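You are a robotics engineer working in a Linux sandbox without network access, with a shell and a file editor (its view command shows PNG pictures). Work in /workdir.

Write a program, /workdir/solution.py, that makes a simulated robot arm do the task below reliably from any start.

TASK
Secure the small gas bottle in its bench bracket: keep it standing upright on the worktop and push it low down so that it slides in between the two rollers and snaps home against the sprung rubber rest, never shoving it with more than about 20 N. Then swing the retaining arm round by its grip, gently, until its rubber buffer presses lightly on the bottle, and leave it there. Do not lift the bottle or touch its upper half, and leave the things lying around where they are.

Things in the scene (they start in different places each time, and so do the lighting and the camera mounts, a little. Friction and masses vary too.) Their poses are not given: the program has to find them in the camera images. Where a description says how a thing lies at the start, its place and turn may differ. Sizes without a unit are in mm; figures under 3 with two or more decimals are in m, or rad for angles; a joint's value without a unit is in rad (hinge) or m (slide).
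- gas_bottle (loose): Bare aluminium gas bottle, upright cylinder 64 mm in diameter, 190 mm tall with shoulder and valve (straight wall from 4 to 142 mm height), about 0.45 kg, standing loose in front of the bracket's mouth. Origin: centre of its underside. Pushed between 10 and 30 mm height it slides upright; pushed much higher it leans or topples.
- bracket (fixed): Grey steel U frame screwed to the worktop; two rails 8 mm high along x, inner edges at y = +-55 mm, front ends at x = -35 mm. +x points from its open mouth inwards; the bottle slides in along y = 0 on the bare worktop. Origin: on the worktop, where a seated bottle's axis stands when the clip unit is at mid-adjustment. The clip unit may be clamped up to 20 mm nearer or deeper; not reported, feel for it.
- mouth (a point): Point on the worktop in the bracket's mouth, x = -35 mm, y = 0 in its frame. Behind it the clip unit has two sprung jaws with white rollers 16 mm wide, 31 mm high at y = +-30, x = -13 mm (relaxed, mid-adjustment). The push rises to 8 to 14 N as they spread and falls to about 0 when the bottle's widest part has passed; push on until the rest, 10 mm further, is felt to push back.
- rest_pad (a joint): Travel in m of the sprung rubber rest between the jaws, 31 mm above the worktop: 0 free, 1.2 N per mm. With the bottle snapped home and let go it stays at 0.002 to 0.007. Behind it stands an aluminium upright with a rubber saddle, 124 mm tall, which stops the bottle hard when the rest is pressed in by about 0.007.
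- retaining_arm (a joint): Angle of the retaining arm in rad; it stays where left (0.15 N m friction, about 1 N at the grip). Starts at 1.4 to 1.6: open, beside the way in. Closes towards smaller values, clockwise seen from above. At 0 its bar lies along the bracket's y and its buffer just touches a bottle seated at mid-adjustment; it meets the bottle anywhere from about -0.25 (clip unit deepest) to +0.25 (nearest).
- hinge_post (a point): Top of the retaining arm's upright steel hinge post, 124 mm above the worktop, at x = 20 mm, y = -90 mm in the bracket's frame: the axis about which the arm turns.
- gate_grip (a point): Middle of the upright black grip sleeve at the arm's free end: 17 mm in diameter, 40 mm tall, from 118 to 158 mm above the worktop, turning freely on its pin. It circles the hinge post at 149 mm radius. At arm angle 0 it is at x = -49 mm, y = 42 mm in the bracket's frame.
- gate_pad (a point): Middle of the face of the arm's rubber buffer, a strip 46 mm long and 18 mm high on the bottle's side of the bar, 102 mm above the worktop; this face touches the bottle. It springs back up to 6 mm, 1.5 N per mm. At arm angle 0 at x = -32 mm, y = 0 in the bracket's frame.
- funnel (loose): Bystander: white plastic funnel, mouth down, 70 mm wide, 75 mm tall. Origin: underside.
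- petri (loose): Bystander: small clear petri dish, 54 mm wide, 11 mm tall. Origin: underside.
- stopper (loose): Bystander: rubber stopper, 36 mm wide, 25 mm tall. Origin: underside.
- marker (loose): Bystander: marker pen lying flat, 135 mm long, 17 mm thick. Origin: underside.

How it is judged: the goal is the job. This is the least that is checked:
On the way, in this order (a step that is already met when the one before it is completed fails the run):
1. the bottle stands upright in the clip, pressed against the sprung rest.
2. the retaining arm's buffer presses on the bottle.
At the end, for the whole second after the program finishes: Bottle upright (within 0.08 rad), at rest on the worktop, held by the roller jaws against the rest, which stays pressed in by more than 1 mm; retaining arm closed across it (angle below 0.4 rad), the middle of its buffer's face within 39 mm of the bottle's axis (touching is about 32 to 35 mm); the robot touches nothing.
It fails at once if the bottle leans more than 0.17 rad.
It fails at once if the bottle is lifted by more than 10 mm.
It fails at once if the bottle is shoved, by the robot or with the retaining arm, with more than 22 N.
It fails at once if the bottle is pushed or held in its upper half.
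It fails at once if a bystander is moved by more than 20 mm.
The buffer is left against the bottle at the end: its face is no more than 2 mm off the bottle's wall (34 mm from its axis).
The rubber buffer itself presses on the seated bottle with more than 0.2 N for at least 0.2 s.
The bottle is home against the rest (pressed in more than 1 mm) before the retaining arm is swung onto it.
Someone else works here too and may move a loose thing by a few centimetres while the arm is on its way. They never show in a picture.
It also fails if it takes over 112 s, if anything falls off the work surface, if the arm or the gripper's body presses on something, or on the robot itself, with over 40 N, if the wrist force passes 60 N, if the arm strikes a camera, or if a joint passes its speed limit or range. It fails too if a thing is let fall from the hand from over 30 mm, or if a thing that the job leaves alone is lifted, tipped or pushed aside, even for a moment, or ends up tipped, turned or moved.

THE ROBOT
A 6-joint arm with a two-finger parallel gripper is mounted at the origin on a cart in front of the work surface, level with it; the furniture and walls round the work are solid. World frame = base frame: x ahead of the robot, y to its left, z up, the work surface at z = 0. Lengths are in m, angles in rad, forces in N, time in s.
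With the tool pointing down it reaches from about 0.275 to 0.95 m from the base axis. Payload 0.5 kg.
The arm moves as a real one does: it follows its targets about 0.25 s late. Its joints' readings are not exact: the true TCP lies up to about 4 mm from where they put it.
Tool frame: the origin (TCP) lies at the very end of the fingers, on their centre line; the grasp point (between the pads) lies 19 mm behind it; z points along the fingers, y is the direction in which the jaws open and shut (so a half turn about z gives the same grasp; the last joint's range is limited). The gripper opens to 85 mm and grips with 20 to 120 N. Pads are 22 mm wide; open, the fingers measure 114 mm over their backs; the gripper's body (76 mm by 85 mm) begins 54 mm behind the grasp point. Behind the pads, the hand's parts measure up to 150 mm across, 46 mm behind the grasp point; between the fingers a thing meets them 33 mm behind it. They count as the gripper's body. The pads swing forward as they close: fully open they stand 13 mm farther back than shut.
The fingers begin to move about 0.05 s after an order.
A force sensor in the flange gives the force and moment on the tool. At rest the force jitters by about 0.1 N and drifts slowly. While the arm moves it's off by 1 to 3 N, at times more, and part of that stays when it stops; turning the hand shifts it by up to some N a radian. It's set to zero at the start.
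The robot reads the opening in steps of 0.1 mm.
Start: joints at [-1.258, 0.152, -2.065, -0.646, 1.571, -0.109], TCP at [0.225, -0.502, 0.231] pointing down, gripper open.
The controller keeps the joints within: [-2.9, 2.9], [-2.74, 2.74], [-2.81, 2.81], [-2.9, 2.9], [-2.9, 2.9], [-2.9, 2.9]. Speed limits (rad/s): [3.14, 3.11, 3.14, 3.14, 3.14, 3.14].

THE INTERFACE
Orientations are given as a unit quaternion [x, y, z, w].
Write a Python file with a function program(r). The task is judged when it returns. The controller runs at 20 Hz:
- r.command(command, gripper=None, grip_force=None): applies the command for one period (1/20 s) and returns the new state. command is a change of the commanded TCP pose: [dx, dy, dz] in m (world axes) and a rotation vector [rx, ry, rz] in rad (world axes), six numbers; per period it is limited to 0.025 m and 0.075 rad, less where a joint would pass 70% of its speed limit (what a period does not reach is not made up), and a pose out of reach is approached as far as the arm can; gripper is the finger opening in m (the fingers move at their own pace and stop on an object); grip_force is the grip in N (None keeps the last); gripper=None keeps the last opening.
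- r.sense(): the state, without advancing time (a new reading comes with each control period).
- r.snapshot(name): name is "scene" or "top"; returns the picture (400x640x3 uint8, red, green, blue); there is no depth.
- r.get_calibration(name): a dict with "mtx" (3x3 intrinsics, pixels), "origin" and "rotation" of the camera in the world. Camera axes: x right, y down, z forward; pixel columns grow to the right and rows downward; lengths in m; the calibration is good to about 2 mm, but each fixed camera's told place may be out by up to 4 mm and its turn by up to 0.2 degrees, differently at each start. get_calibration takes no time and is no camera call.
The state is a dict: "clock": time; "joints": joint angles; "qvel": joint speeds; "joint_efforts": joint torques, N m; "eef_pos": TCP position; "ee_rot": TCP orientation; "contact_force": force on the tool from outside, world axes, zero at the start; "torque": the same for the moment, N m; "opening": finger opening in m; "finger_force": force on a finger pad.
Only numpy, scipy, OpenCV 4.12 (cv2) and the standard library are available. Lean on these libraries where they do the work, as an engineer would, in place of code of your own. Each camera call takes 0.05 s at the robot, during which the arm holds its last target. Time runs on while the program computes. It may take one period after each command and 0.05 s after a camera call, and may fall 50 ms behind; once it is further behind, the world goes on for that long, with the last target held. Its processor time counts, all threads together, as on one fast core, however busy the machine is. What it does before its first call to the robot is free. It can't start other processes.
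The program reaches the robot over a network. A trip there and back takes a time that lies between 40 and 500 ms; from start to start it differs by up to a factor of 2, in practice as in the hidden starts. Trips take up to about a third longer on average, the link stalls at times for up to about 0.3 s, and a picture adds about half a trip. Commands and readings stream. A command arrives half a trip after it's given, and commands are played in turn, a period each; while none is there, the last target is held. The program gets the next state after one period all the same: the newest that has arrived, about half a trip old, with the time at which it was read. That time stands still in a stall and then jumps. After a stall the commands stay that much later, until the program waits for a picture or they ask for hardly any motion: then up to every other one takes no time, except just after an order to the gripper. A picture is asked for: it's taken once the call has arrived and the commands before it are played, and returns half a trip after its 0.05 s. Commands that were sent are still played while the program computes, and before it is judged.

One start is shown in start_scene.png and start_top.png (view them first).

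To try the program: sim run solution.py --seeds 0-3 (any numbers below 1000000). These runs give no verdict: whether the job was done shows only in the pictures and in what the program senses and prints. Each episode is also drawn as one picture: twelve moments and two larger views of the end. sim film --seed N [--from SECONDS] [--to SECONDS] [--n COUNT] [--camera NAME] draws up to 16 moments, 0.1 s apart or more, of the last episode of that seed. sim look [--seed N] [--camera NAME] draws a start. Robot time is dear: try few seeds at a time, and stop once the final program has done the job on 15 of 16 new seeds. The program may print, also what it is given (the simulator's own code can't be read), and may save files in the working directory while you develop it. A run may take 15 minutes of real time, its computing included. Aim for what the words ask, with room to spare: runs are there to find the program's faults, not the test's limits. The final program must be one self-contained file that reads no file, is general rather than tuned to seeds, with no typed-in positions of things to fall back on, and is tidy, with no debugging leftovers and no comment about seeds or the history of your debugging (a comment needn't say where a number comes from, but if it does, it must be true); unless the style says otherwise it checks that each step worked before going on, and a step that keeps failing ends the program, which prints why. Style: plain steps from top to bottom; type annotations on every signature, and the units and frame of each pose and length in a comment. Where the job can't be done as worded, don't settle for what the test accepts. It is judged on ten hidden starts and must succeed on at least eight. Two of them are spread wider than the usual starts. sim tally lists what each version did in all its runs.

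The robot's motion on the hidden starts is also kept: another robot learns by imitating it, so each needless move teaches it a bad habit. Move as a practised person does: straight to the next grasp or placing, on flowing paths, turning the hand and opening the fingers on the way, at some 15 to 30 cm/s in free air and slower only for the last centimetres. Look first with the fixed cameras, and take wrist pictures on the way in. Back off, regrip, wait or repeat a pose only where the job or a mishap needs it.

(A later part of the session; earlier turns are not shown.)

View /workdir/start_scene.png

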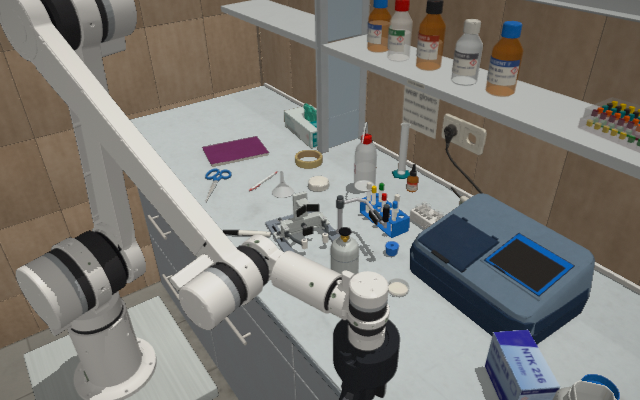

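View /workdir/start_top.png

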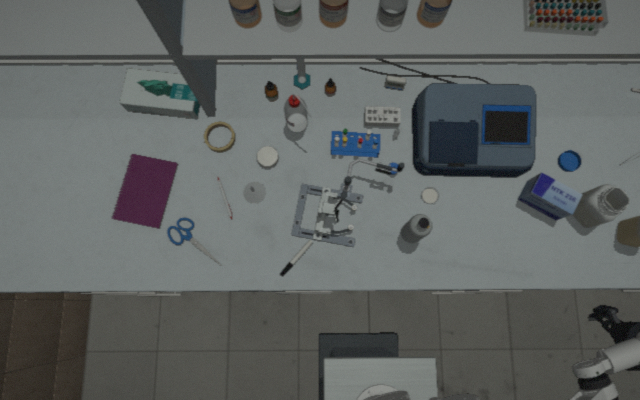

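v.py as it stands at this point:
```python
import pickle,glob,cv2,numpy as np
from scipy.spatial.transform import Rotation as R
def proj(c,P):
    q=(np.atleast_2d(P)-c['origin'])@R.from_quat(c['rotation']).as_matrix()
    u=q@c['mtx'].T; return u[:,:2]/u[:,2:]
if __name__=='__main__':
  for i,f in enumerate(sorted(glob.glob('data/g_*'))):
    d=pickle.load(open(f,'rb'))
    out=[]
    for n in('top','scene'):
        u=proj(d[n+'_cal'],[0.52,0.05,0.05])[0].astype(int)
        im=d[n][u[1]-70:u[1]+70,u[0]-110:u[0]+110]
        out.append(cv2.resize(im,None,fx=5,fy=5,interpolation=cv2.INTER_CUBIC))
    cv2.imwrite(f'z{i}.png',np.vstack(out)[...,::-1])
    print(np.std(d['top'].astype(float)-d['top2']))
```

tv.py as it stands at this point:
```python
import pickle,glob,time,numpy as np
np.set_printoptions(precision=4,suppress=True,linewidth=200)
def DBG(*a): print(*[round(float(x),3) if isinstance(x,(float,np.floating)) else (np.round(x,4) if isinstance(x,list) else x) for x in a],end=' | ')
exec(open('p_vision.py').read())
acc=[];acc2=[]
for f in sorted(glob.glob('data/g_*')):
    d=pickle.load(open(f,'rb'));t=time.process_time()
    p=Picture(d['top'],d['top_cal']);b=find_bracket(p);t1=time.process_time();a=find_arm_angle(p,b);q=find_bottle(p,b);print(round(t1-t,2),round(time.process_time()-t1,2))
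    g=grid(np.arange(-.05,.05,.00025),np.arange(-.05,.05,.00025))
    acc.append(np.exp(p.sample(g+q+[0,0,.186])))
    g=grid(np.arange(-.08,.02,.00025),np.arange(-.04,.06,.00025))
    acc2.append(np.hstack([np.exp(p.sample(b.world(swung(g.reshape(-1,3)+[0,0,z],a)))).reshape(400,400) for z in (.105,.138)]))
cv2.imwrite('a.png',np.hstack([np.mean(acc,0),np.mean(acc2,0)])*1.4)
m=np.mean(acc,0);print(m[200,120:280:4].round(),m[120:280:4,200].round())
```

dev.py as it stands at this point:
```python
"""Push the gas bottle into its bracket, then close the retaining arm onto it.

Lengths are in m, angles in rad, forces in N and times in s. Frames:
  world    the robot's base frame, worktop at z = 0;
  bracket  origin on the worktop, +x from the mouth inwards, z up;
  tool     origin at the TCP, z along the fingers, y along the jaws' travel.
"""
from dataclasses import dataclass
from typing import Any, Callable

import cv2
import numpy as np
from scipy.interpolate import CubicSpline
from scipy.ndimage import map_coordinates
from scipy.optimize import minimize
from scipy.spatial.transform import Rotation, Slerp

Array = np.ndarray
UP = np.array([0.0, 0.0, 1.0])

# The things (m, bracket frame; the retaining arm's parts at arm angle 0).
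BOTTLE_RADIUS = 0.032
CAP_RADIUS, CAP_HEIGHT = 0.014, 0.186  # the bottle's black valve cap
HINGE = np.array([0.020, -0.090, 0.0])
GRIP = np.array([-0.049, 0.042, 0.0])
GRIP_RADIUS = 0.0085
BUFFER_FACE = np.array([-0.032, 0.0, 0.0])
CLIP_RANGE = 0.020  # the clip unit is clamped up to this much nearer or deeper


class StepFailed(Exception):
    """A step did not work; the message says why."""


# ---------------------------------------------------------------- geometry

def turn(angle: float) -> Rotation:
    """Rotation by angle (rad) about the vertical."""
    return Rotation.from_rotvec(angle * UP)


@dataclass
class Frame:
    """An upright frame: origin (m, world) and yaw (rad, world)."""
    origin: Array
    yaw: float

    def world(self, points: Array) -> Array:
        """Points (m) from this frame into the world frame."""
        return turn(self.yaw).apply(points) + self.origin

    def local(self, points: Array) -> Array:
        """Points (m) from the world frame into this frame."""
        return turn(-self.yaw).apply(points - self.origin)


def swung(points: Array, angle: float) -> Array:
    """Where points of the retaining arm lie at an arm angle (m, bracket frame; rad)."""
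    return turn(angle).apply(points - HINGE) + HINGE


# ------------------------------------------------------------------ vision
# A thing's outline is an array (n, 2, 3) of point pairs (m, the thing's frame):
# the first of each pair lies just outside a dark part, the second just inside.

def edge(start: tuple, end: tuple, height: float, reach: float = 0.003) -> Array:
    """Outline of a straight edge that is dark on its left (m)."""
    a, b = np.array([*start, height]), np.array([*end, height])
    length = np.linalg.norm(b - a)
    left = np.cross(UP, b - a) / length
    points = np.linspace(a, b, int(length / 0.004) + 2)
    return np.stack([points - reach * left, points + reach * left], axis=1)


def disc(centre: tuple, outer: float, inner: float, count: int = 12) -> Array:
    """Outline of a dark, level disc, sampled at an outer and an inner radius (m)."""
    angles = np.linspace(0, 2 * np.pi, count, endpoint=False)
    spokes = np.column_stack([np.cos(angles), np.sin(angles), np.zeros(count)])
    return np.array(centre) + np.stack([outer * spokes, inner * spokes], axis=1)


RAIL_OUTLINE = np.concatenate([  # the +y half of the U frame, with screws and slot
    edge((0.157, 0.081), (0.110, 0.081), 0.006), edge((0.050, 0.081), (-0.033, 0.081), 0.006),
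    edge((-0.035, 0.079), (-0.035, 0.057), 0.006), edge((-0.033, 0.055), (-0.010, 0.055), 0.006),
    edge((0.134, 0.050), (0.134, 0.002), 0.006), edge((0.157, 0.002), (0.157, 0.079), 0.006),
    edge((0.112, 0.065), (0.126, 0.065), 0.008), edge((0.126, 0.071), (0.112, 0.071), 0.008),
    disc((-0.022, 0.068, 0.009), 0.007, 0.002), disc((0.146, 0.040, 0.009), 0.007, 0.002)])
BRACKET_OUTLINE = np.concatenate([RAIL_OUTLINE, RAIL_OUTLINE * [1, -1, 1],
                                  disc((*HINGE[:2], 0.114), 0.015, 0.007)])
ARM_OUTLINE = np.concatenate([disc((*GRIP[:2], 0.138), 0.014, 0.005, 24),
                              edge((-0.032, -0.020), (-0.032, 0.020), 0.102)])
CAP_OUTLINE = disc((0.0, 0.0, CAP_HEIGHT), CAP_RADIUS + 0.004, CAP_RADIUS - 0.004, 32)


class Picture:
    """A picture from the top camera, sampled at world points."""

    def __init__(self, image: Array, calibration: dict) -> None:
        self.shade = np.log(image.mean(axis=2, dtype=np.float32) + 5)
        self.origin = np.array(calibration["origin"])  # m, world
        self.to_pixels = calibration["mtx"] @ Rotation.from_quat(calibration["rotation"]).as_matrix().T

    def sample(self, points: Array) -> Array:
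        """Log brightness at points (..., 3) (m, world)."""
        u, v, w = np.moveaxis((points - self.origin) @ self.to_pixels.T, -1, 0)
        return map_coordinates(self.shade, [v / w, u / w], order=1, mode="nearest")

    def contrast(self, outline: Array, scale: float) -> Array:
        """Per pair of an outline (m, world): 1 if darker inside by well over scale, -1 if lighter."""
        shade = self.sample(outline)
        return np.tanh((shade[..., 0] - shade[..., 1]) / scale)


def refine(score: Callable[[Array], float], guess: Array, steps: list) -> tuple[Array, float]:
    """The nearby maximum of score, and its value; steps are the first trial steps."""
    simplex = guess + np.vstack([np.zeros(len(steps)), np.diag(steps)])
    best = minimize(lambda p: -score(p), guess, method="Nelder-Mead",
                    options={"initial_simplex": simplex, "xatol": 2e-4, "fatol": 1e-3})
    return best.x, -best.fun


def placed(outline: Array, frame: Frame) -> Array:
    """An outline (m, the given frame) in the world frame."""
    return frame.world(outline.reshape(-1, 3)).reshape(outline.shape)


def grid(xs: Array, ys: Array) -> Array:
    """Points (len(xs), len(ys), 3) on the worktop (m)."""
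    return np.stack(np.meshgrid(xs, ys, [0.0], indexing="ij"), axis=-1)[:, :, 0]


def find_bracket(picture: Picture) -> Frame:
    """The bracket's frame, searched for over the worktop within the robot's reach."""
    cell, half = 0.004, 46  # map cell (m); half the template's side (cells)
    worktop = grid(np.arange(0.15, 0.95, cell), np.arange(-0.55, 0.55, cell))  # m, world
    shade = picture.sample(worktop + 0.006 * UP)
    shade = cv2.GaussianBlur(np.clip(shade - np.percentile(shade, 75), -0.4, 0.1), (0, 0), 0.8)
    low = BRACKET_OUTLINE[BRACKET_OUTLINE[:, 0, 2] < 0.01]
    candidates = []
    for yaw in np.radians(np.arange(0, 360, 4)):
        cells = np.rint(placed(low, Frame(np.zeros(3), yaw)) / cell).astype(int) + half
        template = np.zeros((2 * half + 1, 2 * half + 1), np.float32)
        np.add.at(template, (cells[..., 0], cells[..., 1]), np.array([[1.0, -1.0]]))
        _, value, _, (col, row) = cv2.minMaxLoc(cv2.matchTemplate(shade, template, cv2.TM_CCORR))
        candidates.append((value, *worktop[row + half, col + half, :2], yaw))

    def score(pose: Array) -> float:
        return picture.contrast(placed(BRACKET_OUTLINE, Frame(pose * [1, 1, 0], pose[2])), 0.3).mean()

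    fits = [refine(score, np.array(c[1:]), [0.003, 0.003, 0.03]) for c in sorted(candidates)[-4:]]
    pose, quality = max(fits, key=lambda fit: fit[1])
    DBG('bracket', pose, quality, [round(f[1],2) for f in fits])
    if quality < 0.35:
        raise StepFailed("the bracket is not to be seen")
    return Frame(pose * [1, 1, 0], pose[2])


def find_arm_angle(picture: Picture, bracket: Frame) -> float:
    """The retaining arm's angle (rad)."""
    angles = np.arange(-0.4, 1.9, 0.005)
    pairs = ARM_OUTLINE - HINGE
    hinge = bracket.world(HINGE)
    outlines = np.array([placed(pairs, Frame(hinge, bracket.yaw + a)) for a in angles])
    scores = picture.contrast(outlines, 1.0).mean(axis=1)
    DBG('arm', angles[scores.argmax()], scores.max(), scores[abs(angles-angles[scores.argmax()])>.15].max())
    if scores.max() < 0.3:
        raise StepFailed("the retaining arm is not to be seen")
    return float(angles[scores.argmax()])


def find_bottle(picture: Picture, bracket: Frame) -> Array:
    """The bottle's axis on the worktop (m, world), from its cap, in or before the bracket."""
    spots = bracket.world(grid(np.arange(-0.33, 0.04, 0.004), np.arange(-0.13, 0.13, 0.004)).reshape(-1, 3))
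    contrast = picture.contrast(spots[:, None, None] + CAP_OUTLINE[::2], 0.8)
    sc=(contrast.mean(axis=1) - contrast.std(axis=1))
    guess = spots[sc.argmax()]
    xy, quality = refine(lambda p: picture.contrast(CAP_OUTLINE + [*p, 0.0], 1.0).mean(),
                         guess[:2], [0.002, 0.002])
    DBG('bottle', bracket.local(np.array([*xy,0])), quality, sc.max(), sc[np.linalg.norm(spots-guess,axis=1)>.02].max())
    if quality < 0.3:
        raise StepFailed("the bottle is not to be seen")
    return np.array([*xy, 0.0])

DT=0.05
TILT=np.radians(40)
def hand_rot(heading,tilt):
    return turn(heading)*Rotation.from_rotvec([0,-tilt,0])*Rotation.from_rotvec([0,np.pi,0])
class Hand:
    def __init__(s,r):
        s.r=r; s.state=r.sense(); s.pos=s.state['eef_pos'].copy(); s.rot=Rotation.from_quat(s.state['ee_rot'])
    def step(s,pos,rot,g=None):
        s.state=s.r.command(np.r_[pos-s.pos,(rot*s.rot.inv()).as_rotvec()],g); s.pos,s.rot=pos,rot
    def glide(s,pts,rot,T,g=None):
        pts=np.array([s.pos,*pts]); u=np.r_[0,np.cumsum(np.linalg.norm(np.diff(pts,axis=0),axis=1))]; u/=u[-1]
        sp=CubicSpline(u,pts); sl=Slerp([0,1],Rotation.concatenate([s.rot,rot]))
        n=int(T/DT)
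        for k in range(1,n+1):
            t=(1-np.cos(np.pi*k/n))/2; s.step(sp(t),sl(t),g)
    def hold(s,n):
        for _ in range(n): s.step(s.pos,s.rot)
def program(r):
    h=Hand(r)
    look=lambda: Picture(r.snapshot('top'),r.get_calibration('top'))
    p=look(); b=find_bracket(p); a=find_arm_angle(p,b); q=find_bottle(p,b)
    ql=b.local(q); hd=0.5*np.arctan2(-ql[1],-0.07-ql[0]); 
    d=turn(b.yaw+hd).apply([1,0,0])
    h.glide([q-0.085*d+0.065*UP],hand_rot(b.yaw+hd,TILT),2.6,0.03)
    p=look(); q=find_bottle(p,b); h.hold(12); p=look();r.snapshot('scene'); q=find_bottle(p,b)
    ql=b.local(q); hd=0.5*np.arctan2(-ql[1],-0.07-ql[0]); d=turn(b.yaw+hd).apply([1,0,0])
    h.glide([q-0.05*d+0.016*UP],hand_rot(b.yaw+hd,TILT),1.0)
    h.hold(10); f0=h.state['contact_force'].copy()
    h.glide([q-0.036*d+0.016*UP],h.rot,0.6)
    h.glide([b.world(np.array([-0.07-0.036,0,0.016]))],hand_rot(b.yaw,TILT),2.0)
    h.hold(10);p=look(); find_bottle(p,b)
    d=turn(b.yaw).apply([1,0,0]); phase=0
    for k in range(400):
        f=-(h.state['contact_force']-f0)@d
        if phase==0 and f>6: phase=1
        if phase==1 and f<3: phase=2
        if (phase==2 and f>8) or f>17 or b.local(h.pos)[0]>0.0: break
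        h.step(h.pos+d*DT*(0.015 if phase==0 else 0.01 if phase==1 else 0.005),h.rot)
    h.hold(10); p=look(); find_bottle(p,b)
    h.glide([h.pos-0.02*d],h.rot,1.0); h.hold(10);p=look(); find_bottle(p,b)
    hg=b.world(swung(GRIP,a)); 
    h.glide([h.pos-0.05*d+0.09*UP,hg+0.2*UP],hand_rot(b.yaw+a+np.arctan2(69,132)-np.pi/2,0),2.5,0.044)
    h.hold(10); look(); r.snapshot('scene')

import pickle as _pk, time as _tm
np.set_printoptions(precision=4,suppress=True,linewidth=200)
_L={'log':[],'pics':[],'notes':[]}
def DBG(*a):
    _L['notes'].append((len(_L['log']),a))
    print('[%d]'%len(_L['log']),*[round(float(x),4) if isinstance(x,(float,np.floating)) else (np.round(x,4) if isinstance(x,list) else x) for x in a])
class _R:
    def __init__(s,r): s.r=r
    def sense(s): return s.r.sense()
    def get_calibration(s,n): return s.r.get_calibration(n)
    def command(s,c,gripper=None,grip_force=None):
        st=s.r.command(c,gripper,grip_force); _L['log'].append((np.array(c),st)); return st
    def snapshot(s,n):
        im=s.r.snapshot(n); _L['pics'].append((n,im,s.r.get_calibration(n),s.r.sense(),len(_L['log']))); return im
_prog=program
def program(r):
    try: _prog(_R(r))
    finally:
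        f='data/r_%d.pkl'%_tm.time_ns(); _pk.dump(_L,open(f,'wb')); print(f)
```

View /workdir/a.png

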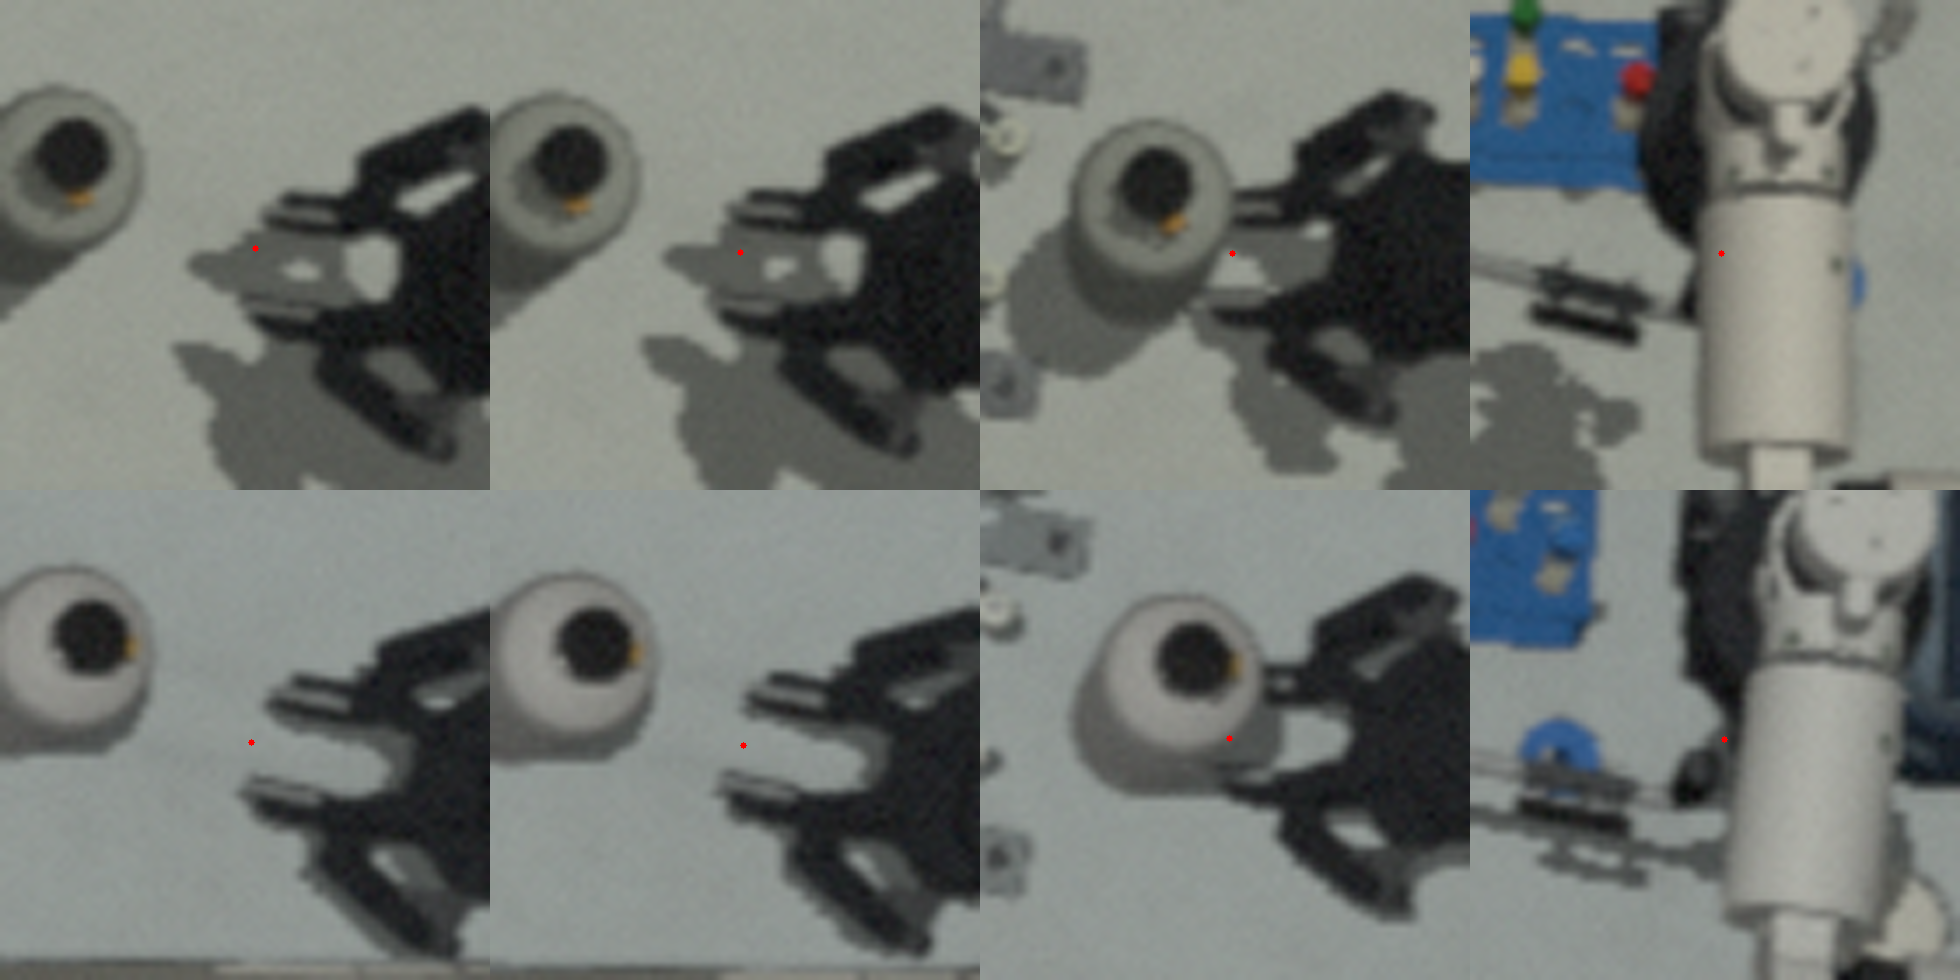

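```bash
cd /workdir; cat > fv.py <<'E'
import pickle,glob
def DBG(*a):pass
exec(open('p_vision.py').read())
o=[]
for f in sorted(glob.glob('data/r_*'))[:2]:
    L=pickle.load(open(f,'rb'))
    n,im,cal,s,i=L['pics'][2];p=Picture(im,cal)
    Z,Y=np.meshgrid(np.arange(.03,-.12,-.0002),np.arange(.085,-.085,-.0002))
    P=np.c_[np.zeros(Z.size),Y.ravel(),Z.ravel()]
    g=np.exp(p.sample(Rotation.from_quat(s['ee_rot']).apply(P)+s['eef_pos'])).reshape(Z.shape)
    g=cv2.cvtColor(np.clip(g*1.5,0,255).astype('u1'),cv2.COLOR_GRAY2BGR)
    for z in range(20,-120,-10):
        for y in range(-80,90,10): cv2.circle(g,((30-z)*5,(85-y)*5),2 if y and z else 4,(0,0,255),-1)
    o.append(g);print(s['opening'])
cv2.imwrite('a.png',np.hstack(o))
E
python3 fv.py
```

View /workdir/a.png

```text
0.030044
0.030044
```

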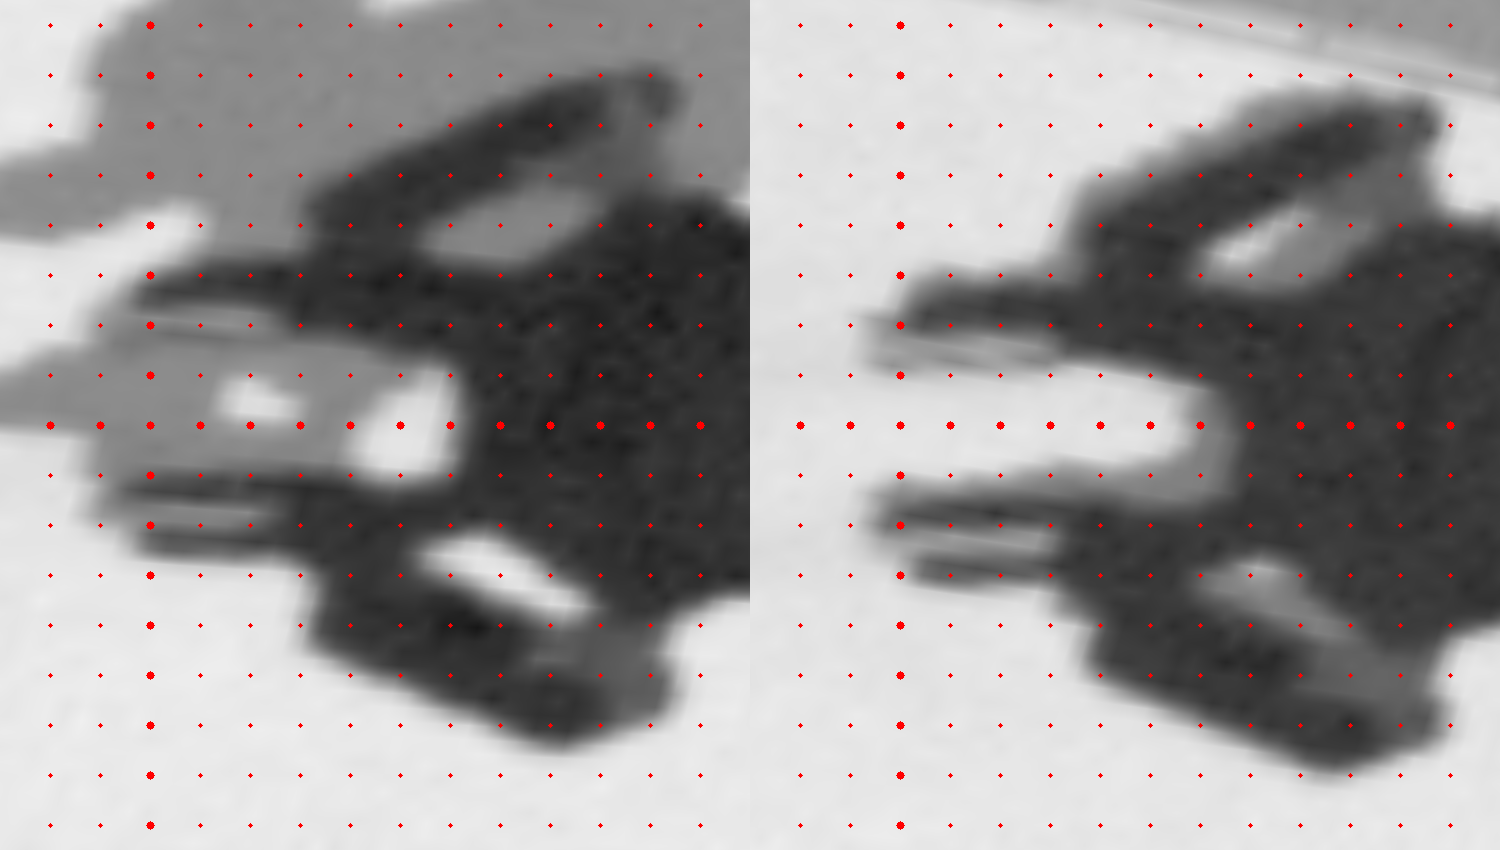

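```bash
cd /workdir; cat > solution.py <<'E'
"""Push the gas bottle into its bracket, then close the retaining arm onto it.

The hand leans back and cradles the bottle's foot between two fingertips. For
the arm it hangs straight down, and one pad leads the freely turning grip
round, so that nothing strains the hinge. Both motions end by feel.

Lengths are in m, angles in rad, forces in N and times in s. Frames:
  world    the robot's base frame, with the worktop at z = 0;
  bracket  origin on the worktop, +x from the mouth inwards, z up;
  tool     origin at the TCP, z along the fingers, y along the jaws' travel.
A hand pose is [x, y, z, heading, lean]: the TCP (m, world), the bearing that
the hand faces (rad, world) and its lean back from pointing down (rad).
"""
from collections import deque
from dataclasses import dataclass
from typing import Any, Callable

import cv2
import numpy as np
from scipy.interpolate import BSpline
from scipy.ndimage import map_coordinates
from scipy.optimize import minimize
from scipy.spatial.transform import Rotation

Array = np.ndarray
UP = np.array([0.0, 0.0, 1.0])
PERIOD = 0.05  # s
ATTEMPTS = 3

# The things (m, bracket frame; the retaining arm's parts at arm angle 0).
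BOTTLE_RADIUS = 0.032
CAP_RADIUS, CAP_HEIGHT = 0.014, 0.186  # the bottle's black valve cap
HINGE = np.array([0.020, -0.090, 0.0])
GRIP = np.array([-0.049, 0.042, 0.0])
GRIP_RADIUS = 0.0085
BUFFER_X = -0.032  # the buffer's face
LINED_UP_X = -0.068  # the bottle's axis, short of the rollers at any clip setting
SEAT_RANGE = 0.028  # a seated bottle's axis has |x| below this at any clip setting

# The push.
PUSH_LEAN = np.radians(40)  # keeps the gripper's body off the bottle
PUSH_HEIGHT = 0.016  # m, TCP; the fingertips' front corners touch 7 mm higher
PUSH_OPENING = 0.030  # m
CRADLE = 0.036  # m from the TCP to the axis of the cradled bottle, level
ROLLER_FORCE = 4.0  # N over the sliding friction: the rollers are met
REST_FORCE = 2.5  # N of rise: the rest pushes back
JAM_FORCE = 16.0  # N over the sliding friction: give way

# The swing.
SWING_HEIGHT = 0.130  # m, TCP; the pads overlap the grip and clear the bar
CLEAR_HEIGHT = 0.195  # m, TCP; above the grip
SWING_OPENING = 0.044  # m
BUFFER_FORCE = 1.3  # N of rise at the grip: the buffer presses

# Speeds (m/s), acceleration (m/s^2) and the sudden force (N) that stops a move.
FREE_SPEED, WORK_SPEED, ROLLER_SPEED, FEEL_SPEED = 0.28, 0.11, 0.03, 0.006
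ACCELERATION = 0.5
BUMP_FORCE = 10.0


class StepFailed(Exception):
    """A step did not work; the message says why."""


# ---------------------------------------------------------------- geometry

def turn(angle: float) -> Rotation:
    """Rotation by angle (rad) about the vertical."""
    return Rotation.from_rotvec(angle * UP)


def towards(bearing: float) -> Array:
    """Level unit vector at a bearing (rad)."""
    return np.array([np.cos(bearing), np.sin(bearing), 0.0])


def bearing_of(vector: Array) -> float:
    """Bearing (rad) of a vector's level part."""
    return float(np.arctan2(vector[1], vector[0]))


@dataclass
class Frame:
    """An upright frame: origin (m, world) and yaw (rad, world)."""
    origin: Array
    yaw: float

    def world(self, points: Array) -> Array:
        """Points (..., 3) (m) from this frame into the world frame."""
        return points @ turn(self.yaw).as_matrix().T + self.origin

    def local(self, points: Array) -> Array:
        """Points (..., 3) (m) from the world frame into this frame."""
        return (points - self.origin) @ turn(self.yaw).as_matrix()


def arm_frame(bracket: Frame, angle: float) -> Frame:
    """The retaining arm's frame at an arm angle (rad); at 0 it is the bracket's."""
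    yaw = bracket.yaw + angle
    return Frame(bracket.world(HINGE) - turn(yaw).apply(HINGE), yaw)


def touching_angle(bracket: Frame, bottle: Array) -> float:
    """The arm angle (rad) at which the buffer meets a bottle (m, world)."""
    spoke = bracket.local(bottle) - HINGE
    return bearing_of(spoke) - np.arccos((BUFFER_X + BOTTLE_RADIUS - HINGE[0]) / np.linalg.norm(spoke))


# ------------------------------------------------------------------ vision
# A thing's outline is an array (n, 2, 3) of point pairs (m, the thing's frame):
# the first of each pair lies just outside a dark part, the second just inside.

def edge(start: tuple, end: tuple, height: float) -> Array:
    """Outline of a straight, level edge that is dark on its left (m)."""
    a, b = np.array([*start, height]), np.array([*end, height])
    length = np.linalg.norm(b - a)
    inwards = 0.003 * np.cross(UP, b - a) / length
    points = np.linspace(a, b, int(length / 0.004) + 2)
    return np.stack([points - inwards, points + inwards], axis=1)


def disc(centre: tuple, outer: float, inner: float, count: int = 12) -> Array:
    """Outline of a dark, level disc, sampled at an outer and an inner radius (m)."""
    spokes = np.array([towards(a) for a in np.linspace(0, 2 * np.pi, count, endpoint=False)])
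    return np.array(centre) + np.stack([outer * spokes, inner * spokes], axis=1)


def mirrored(*parts: Array) -> Array:
    """The given outlines (m) together with their mirror images in y."""
    half = np.concatenate(parts)
    return np.concatenate([half, half * [1, -1, 1]])


RAILS_OUTLINE = mirrored(  # bracket frame: the U frame's rim, slots and screws
    edge((0.157, 0.081), (0.110, 0.081), 0.006), edge((0.050, 0.081), (-0.033, 0.081), 0.006),
    edge((-0.035, 0.079), (-0.035, 0.057), 0.006), edge((-0.033, 0.055), (-0.010, 0.055), 0.006),
    edge((0.134, 0.050), (0.134, 0.002), 0.006), edge((0.157, 0.002), (0.157, 0.079), 0.006),
    edge((0.112, 0.065), (0.126, 0.065), 0.008), edge((0.126, 0.071), (0.112, 0.071), 0.008),
    disc((-0.022, 0.068, 0.009), 0.007, 0.002), disc((0.146, 0.040, 0.009), 0.007, 0.002))
BRACKET_OUTLINE = np.concatenate([RAILS_OUTLINE, disc((*HINGE[:2], 0.114), 0.015, 0.007)])
ARM_OUTLINE = np.concatenate([  # arm frame: grip and buffer
    disc((*GRIP[:2], 0.138), 0.014, 0.005, 24), edge((BUFFER_X, -0.020), (BUFFER_X, 0.020), 0.102)])
CAP_OUTLINE = disc((0.0, 0.0, CAP_HEIGHT), CAP_RADIUS + 0.004, CAP_RADIUS - 0.004, 32)
FINGERS_OUTLINE = mirrored(  # at PUSH_OPENING; drawn as (z, y), then put in the tool frame
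    edge((-0.008, 0.0295), (-0.028, 0.0295), 0.0), edge((-0.034, 0.033), (-0.034, 0.044), 0.0),
    edge((-0.037, 0.047), (-0.078, 0.064), 0.0), edge((-0.050, 0.013), (-0.034, 0.014), 0.0),
    edge((-0.0645, 0.001), (-0.0645, 0.008), 0.0))[..., ::-1]


class Picture:
    """A new picture from the top camera, to be sampled at world points."""

    def __init__(self, r: Any, camera_error: Array) -> None:
        """camera_error (m, world): how far the camera's told place is out, to the robot."""
        self.shade = np.log(r.snapshot("top").mean(axis=2, dtype=np.float32) + 5)
        camera = r.get_calibration("top")
        self.origin = camera["origin"] - camera_error  # m, world
        self.to_pixels = camera["mtx"] @ Rotation.from_quat(camera["rotation"]).as_matrix().T

    def sample(self, points: Array) -> Array:
        """Log brightness at points (..., 3) (m, world)."""
        u, v, w = np.moveaxis((points - self.origin) @ self.to_pixels.T, -1, 0)
        return map_coordinates(self.shade, [v / w, u / w], order=1, mode="nearest")

    def contrast(self, outline: Array, scale: float = 1.0) -> Array:
        """Per pair of an outline (m, world): up to 1 if darker inside, down to -1 if lighter."""
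        shade = self.sample(outline)
        return np.tanh((shade[..., 0] - shade[..., 1]) / scale)


def grid(xs: Array, ys: Array) -> Array:
    """Points (len(xs), len(ys), 3) at z = 0 (m)."""
    return np.stack(np.meshgrid(xs, ys, [0.0], indexing="ij"), axis=-1)[:, :, 0]


def refine(score: Callable[[Array], float], guess: Array, steps: list) -> tuple[Array, float]:
    """The nearby maximum of score, and its value; steps are the first trial steps."""
    simplex = guess + np.vstack([np.zeros(len(steps)), np.diag(steps)])
    best = minimize(lambda p: -score(p), guess, method="Nelder-Mead",
                    options={"initial_simplex": simplex, "xatol": 2e-4, "fatol": 1e-3})
    return best.x, -best.fun


def best_shift(picture: Picture, outline: Array, shifts: Array, name: str) -> Array:
    """The level shift (m, world), near one of shifts, that lays an outline on its thing."""
    shifts = shifts.reshape(-1, 3)
    contrast = picture.contrast(shifts[:, None, None] + outline[::2])
    guess = shifts[np.argmax(contrast.mean(axis=1) - contrast.std(axis=1) / 2)]
    xy, quality = refine(lambda p: picture.contrast(outline + [*p, 0.0]).mean(), guess[:2], [0.002, 0.002])
    if quality < 0.35:
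        raise StepFailed(f"the camera does not show the {name}")
    return np.array([*xy, 0.0])


def find_bracket(picture: Picture) -> Frame:
    """The bracket's frame, searched for all over the worktop within reach."""
    cell, half = 0.004, 46  # map cell (m); half the template's side (cells)
    worktop = grid(np.arange(0.15, 0.95, cell), np.arange(-0.55, 0.55, cell))  # m, world
    shade = picture.sample(worktop + 0.006 * UP)
    shade = cv2.GaussianBlur(np.clip(shade - np.percentile(shade, 75), -0.4, 0.1), (0, 0), 0.8)
    candidates = []
    for yaw in np.radians(np.arange(-180, 180, 4)):
        cells = np.rint(Frame(np.zeros(3), yaw).world(RAILS_OUTLINE) / cell).astype(int) + half
        template = np.zeros((2 * half + 1, 2 * half + 1), np.float32)
        np.add.at(template, (cells[..., 0], cells[..., 1]), np.array([[1.0, -1.0]]))
        _, value, _, (col, row) = cv2.minMaxLoc(cv2.matchTemplate(shade, template, cv2.TM_CCORR))
        candidates.append((value, *worktop[row + half, col + half, :2], yaw))

    def score(pose: Array) -> float:
        """Fit of the bracket at [x, y, yaw] (m, rad, world)."""
        return picture.contrast(Frame(pose * [1, 1, 0], pose[2]).world(BRACKET_OUTLINE), 0.3).mean()

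    fits = [refine(score, np.array(c[1:]), [0.003, 0.003, 0.03]) for c in sorted(candidates)[-4:]]
    pose, quality = max(fits, key=lambda fit: fit[1])
    if quality < 0.42:
        raise StepFailed("the camera does not show the bracket")
    return Frame(pose * [1, 1, 0], pose[2])


def find_arm_angle(picture: Picture, bracket: Frame) -> float:
    """The retaining arm's angle (rad)."""
    angles = np.arange(-0.4, 1.9, 0.005)
    scores = picture.contrast(np.array([arm_frame(bracket, a).world(ARM_OUTLINE) for a in angles])).mean(axis=1)
    if scores.max() < 0.35:
        raise StepFailed("the camera does not show the retaining arm")
    return float(angles[scores.argmax()])


def find_bottle(picture: Picture, bracket: Frame) -> Array:
    """The bottle's axis on the worktop (m, world), from its cap, in or before the bracket."""
    spots = grid(np.arange(-0.33, 0.04, 0.004), np.arange(-0.12, 0.14, 0.004))  # m, bracket
    return best_shift(picture, CAP_OUTLINE, bracket.world(spots), "bottle")


def find_finger_shift(picture: Picture, state: dict) -> Array:
    """How far the fingers are seen from where the robot's state puts them (m, world)."""
    outline = FINGERS_OUTLINE @ Rotation.from_quat(state["ee_rot"]).as_matrix().T + state["eef_pos"]
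    span = np.arange(-0.016, 0.017, 0.002)
    return best_shift(picture, outline, grid(span, span), "fingers")


# ------------------------------------------------------------------ motion

class Hand:
    """Streams hand poses to the robot and keeps its latest readings."""

    def __init__(self, r: Any) -> None:
        self.r = r
        self.state = r.sense()
        self.rotation = Rotation.from_quat(self.state["ee_rot"])  # commanded, world
        heading = bearing_of(self.rotation.apply([-1.0, 0.0, 0.0]))
        self.pose = np.array([*self.state["eef_pos"], heading, 0.0])  # commanded hand pose
        self.speed = 0.0  # m/s, commanded
        self.opening = None  # m, commanded
        self.forces = deque([self.state["contact_force"]] * 20, maxlen=20)  # N, world

    def resistance(self, direction: Array, readings: int = 3) -> float:
        """The force (N) against a direction (world): the median of the last readings."""
        return -float(np.median(np.array(self.forces)[-readings:] @ direction))

    def step(self, pose: Array) -> None:
        """Command a hand pose for one period."""
        rotation = Rotation.from_euler("ZY", [pose[3], np.pi - pose[4]])
        shift = pose[:3] - self.pose[:3]
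        self.state = self.r.command([*shift, *(rotation * self.rotation.inv()).as_rotvec()], self.opening)
        self.pose, self.rotation, self.speed = pose, rotation, np.linalg.norm(shift) / PERIOD
        self.forces.append(self.state["contact_force"])

    def follow(self, route: list, end_speed: float = 0.0, guarded: bool = True) -> None:
        """Flow past rows of [*hand pose, speed (m/s)], rounding the corners, to the last one."""
        controls = np.array([[*self.pose, route[0][5]], *route])
        degree = min(2, len(route))
        knots = np.r_[np.zeros(degree), np.linspace(0, 1, len(controls) - degree + 1), np.ones(degree)]
        path = BSpline(knots, controls, degree)(np.linspace(0, 1, 400))
        lever = [1, 1, 1, 0.1, 0.1]  # m per rad: turning the hand takes time too
        along = np.r_[0, np.cumsum(np.linalg.norm(np.diff(path[:, :5], axis=0) * lever, axis=1))]
        squared = np.r_[self.speed, path[1:-1, 5], end_speed] ** 2
        gain = 2 * ACCELERATION * along
        squared = np.minimum.accumulate(squared - gain) + gain
        squared = np.minimum.accumulate((squared + gain)[::-1])[::-1] - gain
        speeds = np.sqrt(np.maximum(squared, 1e-8))
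        times = np.r_[0, np.cumsum(2 * np.diff(along) / (speeds[:-1] + speeds[1:]))]
        for time in np.linspace(0, times[-1], max(2, round(times[-1] / PERIOD) + 1))[1:]:
            self.step(np.array([np.interp(time, times, column) for column in path.T[:5]]))
            if guarded and np.linalg.norm(self.forces[-1] - self.forces[-8]) > BUMP_FORCE:
                raise StepFailed("the hand bumped into something")
        self.speed = end_speed

    def feel(self, direction: Array, rise: float, reach: float, lead: float) -> bool:
        """Creep in a direction (world) by up to reach (m); True once the force rises by rise (N).

        The command stays within lead (m) of the newest reading, which bounds
        the force however late that reading is.
        """
        start, lowest = self.pose[:3], np.inf
        for _ in range(round(3 * reach / FEEL_SPEED / PERIOD)):
            force = self.resistance(direction)
            lowest = min(lowest, force)
            if force > lowest + rise:
                return True
            if (self.pose[:3] - start) @ direction > reach:
                break
            room = lead - (self.pose[:3] - self.state["eef_pos"]) @ direction
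            self.step(self.pose + [*np.clip(room, 0, FEEL_SPEED * PERIOD) * direction, 0, 0])
        return False

    def shifted(self, shift: Array, speed: float) -> list:
        """A route's row: the commanded pose moved by shift (m, world), at speed (m/s)."""
        return [*self.pose[:3] + shift, *self.pose[3:], speed]


# ---------------------------------------------------------------- the push

def slide_route(bracket: Frame, bottle: Array) -> Array:
    """A route that steers the cradled bottle (m, world) onto the bracket's centre line."""
    x0, y0, _ = bracket.local(bottle)
    run = max(LINED_UP_X - x0, 0.001)  # m
    aside = y0 if run > 0.01 else 0.0  # m; between the rollers there is no room to steer
    route = []
    for done in np.linspace(0, 1, 12):
        axis = bracket.world(np.array([x0 + done * run, aside * (1 - done) ** 1.5, PUSH_HEIGHT]))
        # The cradle also pushes at a slant, so the hand turns less than the path does.
        heading = bracket.yaw + 0.4 * np.arctan2(-aside, run) * (1 - done)
        route.append([*axis - CRADLE * towards(heading), heading, PUSH_LEAN, WORK_SPEED])
    return np.array(route)


def behind(row: Array, back: float, up: float, speed: float) -> list:
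    """A route's row moved back against its heading and up (m), with a new speed (m/s)."""
    return [*row[:3] - back * towards(row[3]) + up * UP, *row[3:5], speed]


def approach_bottle(hand: Hand, bracket: Frame, bottle: Array) -> None:
    """Come to just behind the bottle (m, world), where the camera sees it and the fingers."""
    cradled = slide_route(bracket, bottle)[0]
    hand.opening = PUSH_OPENING
    hand.follow([behind(cradled, 0.11, 0.12, FREE_SPEED), behind(cradled, 0.055, 0.05, 0.12)])


def slide_to_mouth(hand: Hand, bracket: Frame, bottle: Array) -> None:
    """Come down, cradle the bottle (m, world) and slide it to the bracket's mouth."""
    route = slide_route(bracket, bottle)
    route[0, 5], route[-1, 5] = 0.05, ROLLER_SPEED
    landing = [behind(route[0], 0.030, 0.020, 0.15), behind(route[0], 0.014, 0.0, 0.06)]
    hand.follow([*landing, *route], end_speed=ROLLER_SPEED)


def push_past_rollers(hand: Hand, bracket: Frame) -> float:
    """Push until the rollers' force has risen and fallen; returns the TCP's x then (m, bracket)."""
    inwards = towards(bracket.yaw)
    sliding = hand.resistance(inwards, 20)
    met, peak = np.inf, 0.0  # the TCP's x at the rollers (m, bracket); the largest push (N)
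    while (commanded := bracket.local(hand.pose[:3])[0]) + CRADLE < SEAT_RANGE:
        x, force = bracket.local(hand.state["eef_pos"])[0], hand.resistance(inwards) - sliding
        peak = max(peak, force)
        if force > JAM_FORCE:
            raise StepFailed("the bottle jams on its way in")
        if force > ROLLER_FORCE:
            met = min(met, x)
        if x > met + 0.008 and force < peak / 2:
            return x
        room = min(met, x) + 0.030 - commanded  # m; the rest lies some 40 mm on from met
        hand.step(hand.pose + [*np.clip(3 * room, FEEL_SPEED, ROLLER_SPEED) * PERIOD * inwards, 0, 0])
    raise StepFailed("the bottle was not felt to pass the rollers")


def press_home(hand: Hand, bracket: Frame, passed: float) -> None:
    """From passed (TCP x, m, bracket), follow the bottle until the rest pushes back; let go."""
    inwards = towards(bracket.yaw)
    free_run = passed + 0.015 - bracket.local(hand.pose[:3])[0]  # m
    if free_run > 0.001:
        hand.follow([hand.shifted(free_run * inwards, ROLLER_SPEED)], FEEL_SPEED, guarded=False)
    if not hand.feel(inwards, REST_FORCE, reach=0.018, lead=0.0035):
        raise StepFailed("the rest was not felt")
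    hand.follow([hand.shifted(-0.012 * inwards, WORK_SPEED)], guarded=False)


def seat_bottle(r: Any, hand: Hand, seen: Frame, bottle: Array) -> tuple[Frame, Array, Picture]:
    """Push the bottle home. The bracket, seen, and the bottle (m, world) are the camera's.

    Returns both as the robot reckons them, and a picture of the seated bottle.
    """
    approach_bottle(hand, seen, bottle)

    # Look again: the bottle may have been moved, and the fingers tie the camera to the robot.
    picture = Picture(r, np.zeros(3))
    camera_error = find_finger_shift(picture, r.sense())
    bottle = find_bottle(picture, seen) - camera_error
    bracket = Frame(seen.origin - camera_error, seen.yaw)

    slide_to_mouth(hand, bracket, bottle)
    passed = push_past_rollers(hand, bracket)
    press_home(hand, bracket, passed)

    picture = Picture(r, camera_error)
    bottle = find_bottle(picture, bracket)
    x, y, _ = bracket.local(bottle)
    if abs(x) > SEAT_RANGE or abs(y) > 0.008:
        raise StepFailed("the bottle does not stand in the clip")
    return bracket, bottle, picture


# --------------------------------------------------------------- the swing

def closing_bearing(bracket: Frame, angle: float) -> float:
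    """The bearing (rad, world) in which the grip moves when closing through an arm angle (rad)."""
    return bracket.yaw + angle + bearing_of(GRIP - HINGE) - np.pi / 2


def swing_route(bracket: Frame, start: float, end: float) -> Array:
    """A route on which the rear pad leads the grip between two arm angles (rad).

    The hand turns less than the arm does, and keeps the last joint within its range.
    """
    first = closing_bearing(bracket, start) - np.pi / 2 - 0.25
    last = max(closing_bearing(bracket, end) - np.pi / 2 + 0.3,
               bearing_of(arm_frame(bracket, end).world(GRIP)) + 0.3)
    route = []
    for angle, heading in np.linspace([start, first], [end, last], 24):
        grip = arm_frame(bracket, angle).world(GRIP + SWING_HEIGHT * UP)
        tcp = grip + (SWING_OPENING / 2 - GRIP_RADIUS) * towards(heading + np.pi / 2)
        route.append([*tcp, heading, 0.0, WORK_SPEED])
    return np.array(route)


def close_arm(hand: Hand, bracket: Frame, bottle: Array, angle: float) -> None:
    """Swing the retaining arm from angle (rad) onto the bottle (m, world) and leave it there."""
    nearly = touching_angle(bracket, bottle) + 0.04  # rad; 6 mm short at the grip
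    route = swing_route(bracket, max(angle, nearly + 0.01), nearly)

    # Back and up from the bottle, over to the grip, and down with a finger on either side.
    grip, heading = arm_frame(bracket, angle).world(GRIP), route[0, 3]  # m, rad, world
    away = bracket.world(np.array([-0.13, -0.02, CLEAR_HEIGHT - 0.02]))  # m, world
    hand.opening = SWING_OPENING
    hand.follow([hand.shifted(-0.04 * towards(bracket.yaw) + 0.04 * UP, 0.2),
                 [*away, heading, 0.4 * hand.pose[4], FREE_SPEED],
                 [*grip + (CLEAR_HEIGHT + 0.015) * UP, heading, 0.0, 0.16],
                 [*grip + (SWING_HEIGHT + 0.03) * UP, heading, 0.0, 0.10],
                 [*grip + SWING_HEIGHT * UP, heading, 0.0, 0.08]])

    route[0, 5], route[-1, 5] = 0.05, 0.03
    hand.follow(list(route), end_speed=FEEL_SPEED)
    onwards = towards(closing_bearing(bracket, nearly - 0.04))
    if not hand.feel(onwards, BUFFER_FORCE, reach=0.018, lead=0.005):
        raise StepFailed("the buffer was not felt to press on the bottle")

    # Ease the pad off the grip, then lift the hand clear.
    ease = -0.012 * towards(hand.pose[3] + np.pi / 2)  # m, world
    hand.follow([hand.shifted(ease, 0.04), hand.shifted(ease + 0.015 * UP, WORK_SPEED),
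                 hand.shifted(ease + (CLEAR_HEIGHT - SWING_HEIGHT) * UP, FREE_SPEED)], guarded=False)


# ----------------------------------------------------------------- the job

def program(r: Any) -> None:
    """Find the things, seat the bottle, close the retaining arm."""
    hand = Hand(r)
    picture = Picture(r, np.zeros(3))
    seen = find_bracket(picture)
    bracket, bottle, picture = seat_bottle(r, hand, seen, find_bottle(picture, seen))
    close_arm(hand, bracket, bottle, find_arm_angle(picture, bracket))
    print("The bottle is seated and the retaining arm is closed on it.")
E
cat > harness.py <<'E'

import pickle as _pk, time as _tm
np.set_printoptions(precision=4,suppress=True,linewidth=200)
_L={'log':[],'pics':[],'notes':[]}
class _R:
    def __init__(s,r): s.r=r
    def sense(s): return s.r.sense()
    def get_calibration(s,n): return s.r.get_calibration(n)
    def command(s,c,gripper=None,grip_force=None):
        st=s.r.command(c,gripper,grip_force); _L['log'].append((np.array(c),st)); return st
    def snapshot(s,n):
        im=s.r.snapshot(n); _L['pics'].append((n,im,s.r.get_calibration(n),s.r.sense(),len(_L['log']))); return im
_H={}
def _wrap(n):
    f=globals()[n]
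    def g(*a,**k):
        i=len(_L['log'])
        if n=='close_arm': _H['a']=a
        o=f(*a,**k)
        _L['notes'].append((n,i,len(_L['log']),(o.origin,o.yaw) if isinstance(o,Frame) else o)); return o
    globals()[n]=g
for _n in 'find_bracket find_bottle find_finger_shift find_arm_angle slide_to_mouth push_past_rollers press_home close_arm'.split(): _wrap(_n)
_feel=Hand.feel
def _f(s,d,*a,**k):
    i=len(_L['log']);o=_feel(s,d,*a,**k);_L['notes'].append(('feel',i,len(_L['log']),(o,d)));return o
Hand.feel=_f
_prog=program
def program(r):
    w=_R(r)
    try:
        _prog(w); _L['T']=r.sense()['clock']
        if 'a' in _H:
            h=_H['a'][0]; h.follow([h.shifted(np.array([0.0,-0.22,0.04]),0.28)]); w.snapshot('top'); w.snapshot('scene')
    finally:
        f='data/s_%d.pkl'%_tm.time_ns(); _pk.dump(_L,open(f,'wb')); print(f)
E
cat solution.py harness.py > dev.py; sim run dev.py --seeds 2-4
```

```bash
cd /workdir; cat > rep.py <<'E'
import pickle,sys,numpy as np,cv2
from solution import *
from v import proj
np.set_printoptions(precision=1,suppress=True,linewidth=220)
class F:
    def __init__(s,p): s.p=p
    def snapshot(s,n): return s.p[1]
    def get_calibration(s,n): return s.p[2]
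import re
txt=open(sys.argv[1]).read()
items=re.findall(r'seed (\d+):.*?(data/s_\d+.pkl)',txt,re.S)
rows=[]
for seed,f in items:
    L=pickle.load(open(f,'rb'));N={}
    for n,i,j,o in L['notes']: N.setdefault(n,[]).append((i,j,o))
    seen=Frame(*N['find_bracket'][0][2]);e=N['find_finger_shift'][-1][2];b=Frame(seen.origin-e,seen.yaw)
    S=[s for c,s in L['log']];P=b.local(np.array([s['eef_pos'] for s in S]));Fo=np.array([s['contact_force'] for s in S]);Q=np.array([s['joints'] for s in S])
    bs=[o for i,j,o in N['find_bottle']]
    print('seed',seed,'T %.1f'%L.get('T',0),'br',seen.origin[:2]*1e3,'%.0f'%np.degrees(seen.yaw),'err',e[:2]*1e3,'bottle',seen.local(bs[0])[:2]*1e3,'moved',(bs[1]-bs[0])[:2]*1e3,'seated',b.local(bs[-1])[:2]*1e3,'q6max %.2f'%Q[:,5].max(), 'stall %.2f'%np.diff([s['clock'] for s in S]).max())
    im=np.full((260,900,3),255,'u1')
    def plot(x,y,x0,w,lo,hi,sc,col):
        cv2.polylines(im,[np.c_[x0+(x-lo)/(hi-lo)*w,210-y*sc].astype(np.int32)],False,col,1,cv2.LINE_AA)
    cv2.putText(im,seed,(5,20),0,.7,(0,0,0))
    for k in range(-2,17,2): cv2.line(im,(0,210-k*12),(500,210-k*12),(220,)*3 if k else (0,0,0))
    for k in range(-1,6): cv2.line(im,(510,210-k*36),(900,210-k*36),(220,)*3 if k else (0,0,0))
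    if 'press_home' in N:
        i0=N['slide_to_mouth'][-1][0];i1=N['slide_to_mouth'][-1][1];i2=N['press_home'][-1][1]+8;fi,fj,_=N['feel'][0]
        base=np.median(Fo[i1-20:i1],0);fl=(Fo-base)@turn(b.yaw).as_matrix()
        for k,col in enumerate([(0,0,255),(0,160,0),(255,0,0)]): plot(P[i0:i2,0]+CRADLE,-fl[i0:i2,k],0,500,-.24,.03,12,col)
        print('   push: peak roll %.1f rest %.1f |F| %.1f; fall x %.1f, feel start %.1f, stop x %.1f (%.1fs)'%(-fl[i1:fi,0].min(),-fl[fi+5:i2,0].min(),np.linalg.norm(fl[i1:i2],axis=1).max(),(N['push_past_rollers'][-1][2]+CRADLE)*1e3,(P[fi,0]+CRADLE)*1e3,(P[fi:i2,0].max()+CRADLE)*1e3,(fj-fi)/20))
    if len(N.get('feel',[]))>1:
        fi,fj,(ok,d)=N['feel'][-1];f=-(Fo@d);base=f[fi:fj].min();t=np.arange(fi-60,min(fj+25,len(f)))
        plot(t,f[t]-base,510,390,fi-60,fi+70,36,(0,0,255))
        for k in(fi,fj): cv2.line(im,(510+(k-fi+60)*3,0),(510+(k-fi+60)*3,260),(0,200,0))
        ta=touching_angle(b,bs[-1]);tp=swing_route(b,1.5,ta)[-1,:3];x=(b.world(P)-tp)@d*1e3
        plot(t,np.clip(x[t]/3,-1.3,5),510,390,fi-60,fi+70,36,(255,0,0))
        s='   swing: ok %s peak %.1f, trigger at %.1f max %.1f mm past touch (%.1fs)'%(ok,f[fi:fj+15].max()-base,x[fj-1],x[fi:fj+15].max(),(fj-fi)/20)
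        if L['pics'][-1][0]=='scene':
            p=Picture(F(L['pics'][-2]),e)
            try:
                q=find_bottle(p,b);an=np.arange(-.5,.6,.002);sc=p.contrast(np.array([arm_frame(b,a).world(ARM_OUTLINE[:24]) for a in an])).mean(1);a=an[sc.argmax()]
                s+=' END bottle %s gap %.1f mm ang %.2f q %.2f'%(b.local(q)[:2]*1e3,(a-touching_angle(b,q))*90,a,sc.max())
            except Exception as ex: s+=str(ex)
        print(s)
    z=[]
    for pic in L['pics'][-2:]:
        u=proj(pic[2],b.world(np.array([0,0,.11])))[0].astype(int);w=26 if pic[0]=='top' else 43
        z.append(cv2.resize(pic[1][u[1]-w:u[1]+w,u[0]-w:u[0]+w,::-1],(260,260),interpolation=cv2.INTER_CUBIC))
    rows.append(np.hstack([im,*z]))
cv2.imwrite('a.png',np.vstack(rows))
E
```

```text
seed 2: ran (19.36 s, 0.17 s of it while the program computed)
  peaks (forces smoothed over 0.04 s; joint_speed as a share of its limit): {'wrist_N': 9.73, 'joint_speed': 0.22}
  printed:
    The bottle is seated and the retaining arm is closed on it.
    data/s_1799214023879994482.pkl
seed 3: ran (20.06 s, 0.16 s of it while the program computed)
  peaks (forces smoothed over 0.04 s; joint_speed as a share of its limit): {'wrist_N': 8.72, 'joint_speed': 0.26}
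  printed:
    The bottle is seated and the retaining arm is closed on it.
    data/s_1799214022606805438.pkl
seed 4: ran (20.78 s, 0.17 s of it while the program computed)
  peaks (forces smoothed over 0.04 s; joint_speed as a share of its limit): {'wrist_N': 10.92, 'joint_speed': 0.22}
  printed:
    The bottle is seated and the retaining arm is closed on it.
    data/s_1799214023860648273.pkl
seed 2 drawn, picture: /workdir/pics/film_25_2.png
seed 3 drawn, picture: /workdir/pics/film_25_3.png
seed 4 drawn, picture: /workdir/pics/film_25_4.png
3 run
```

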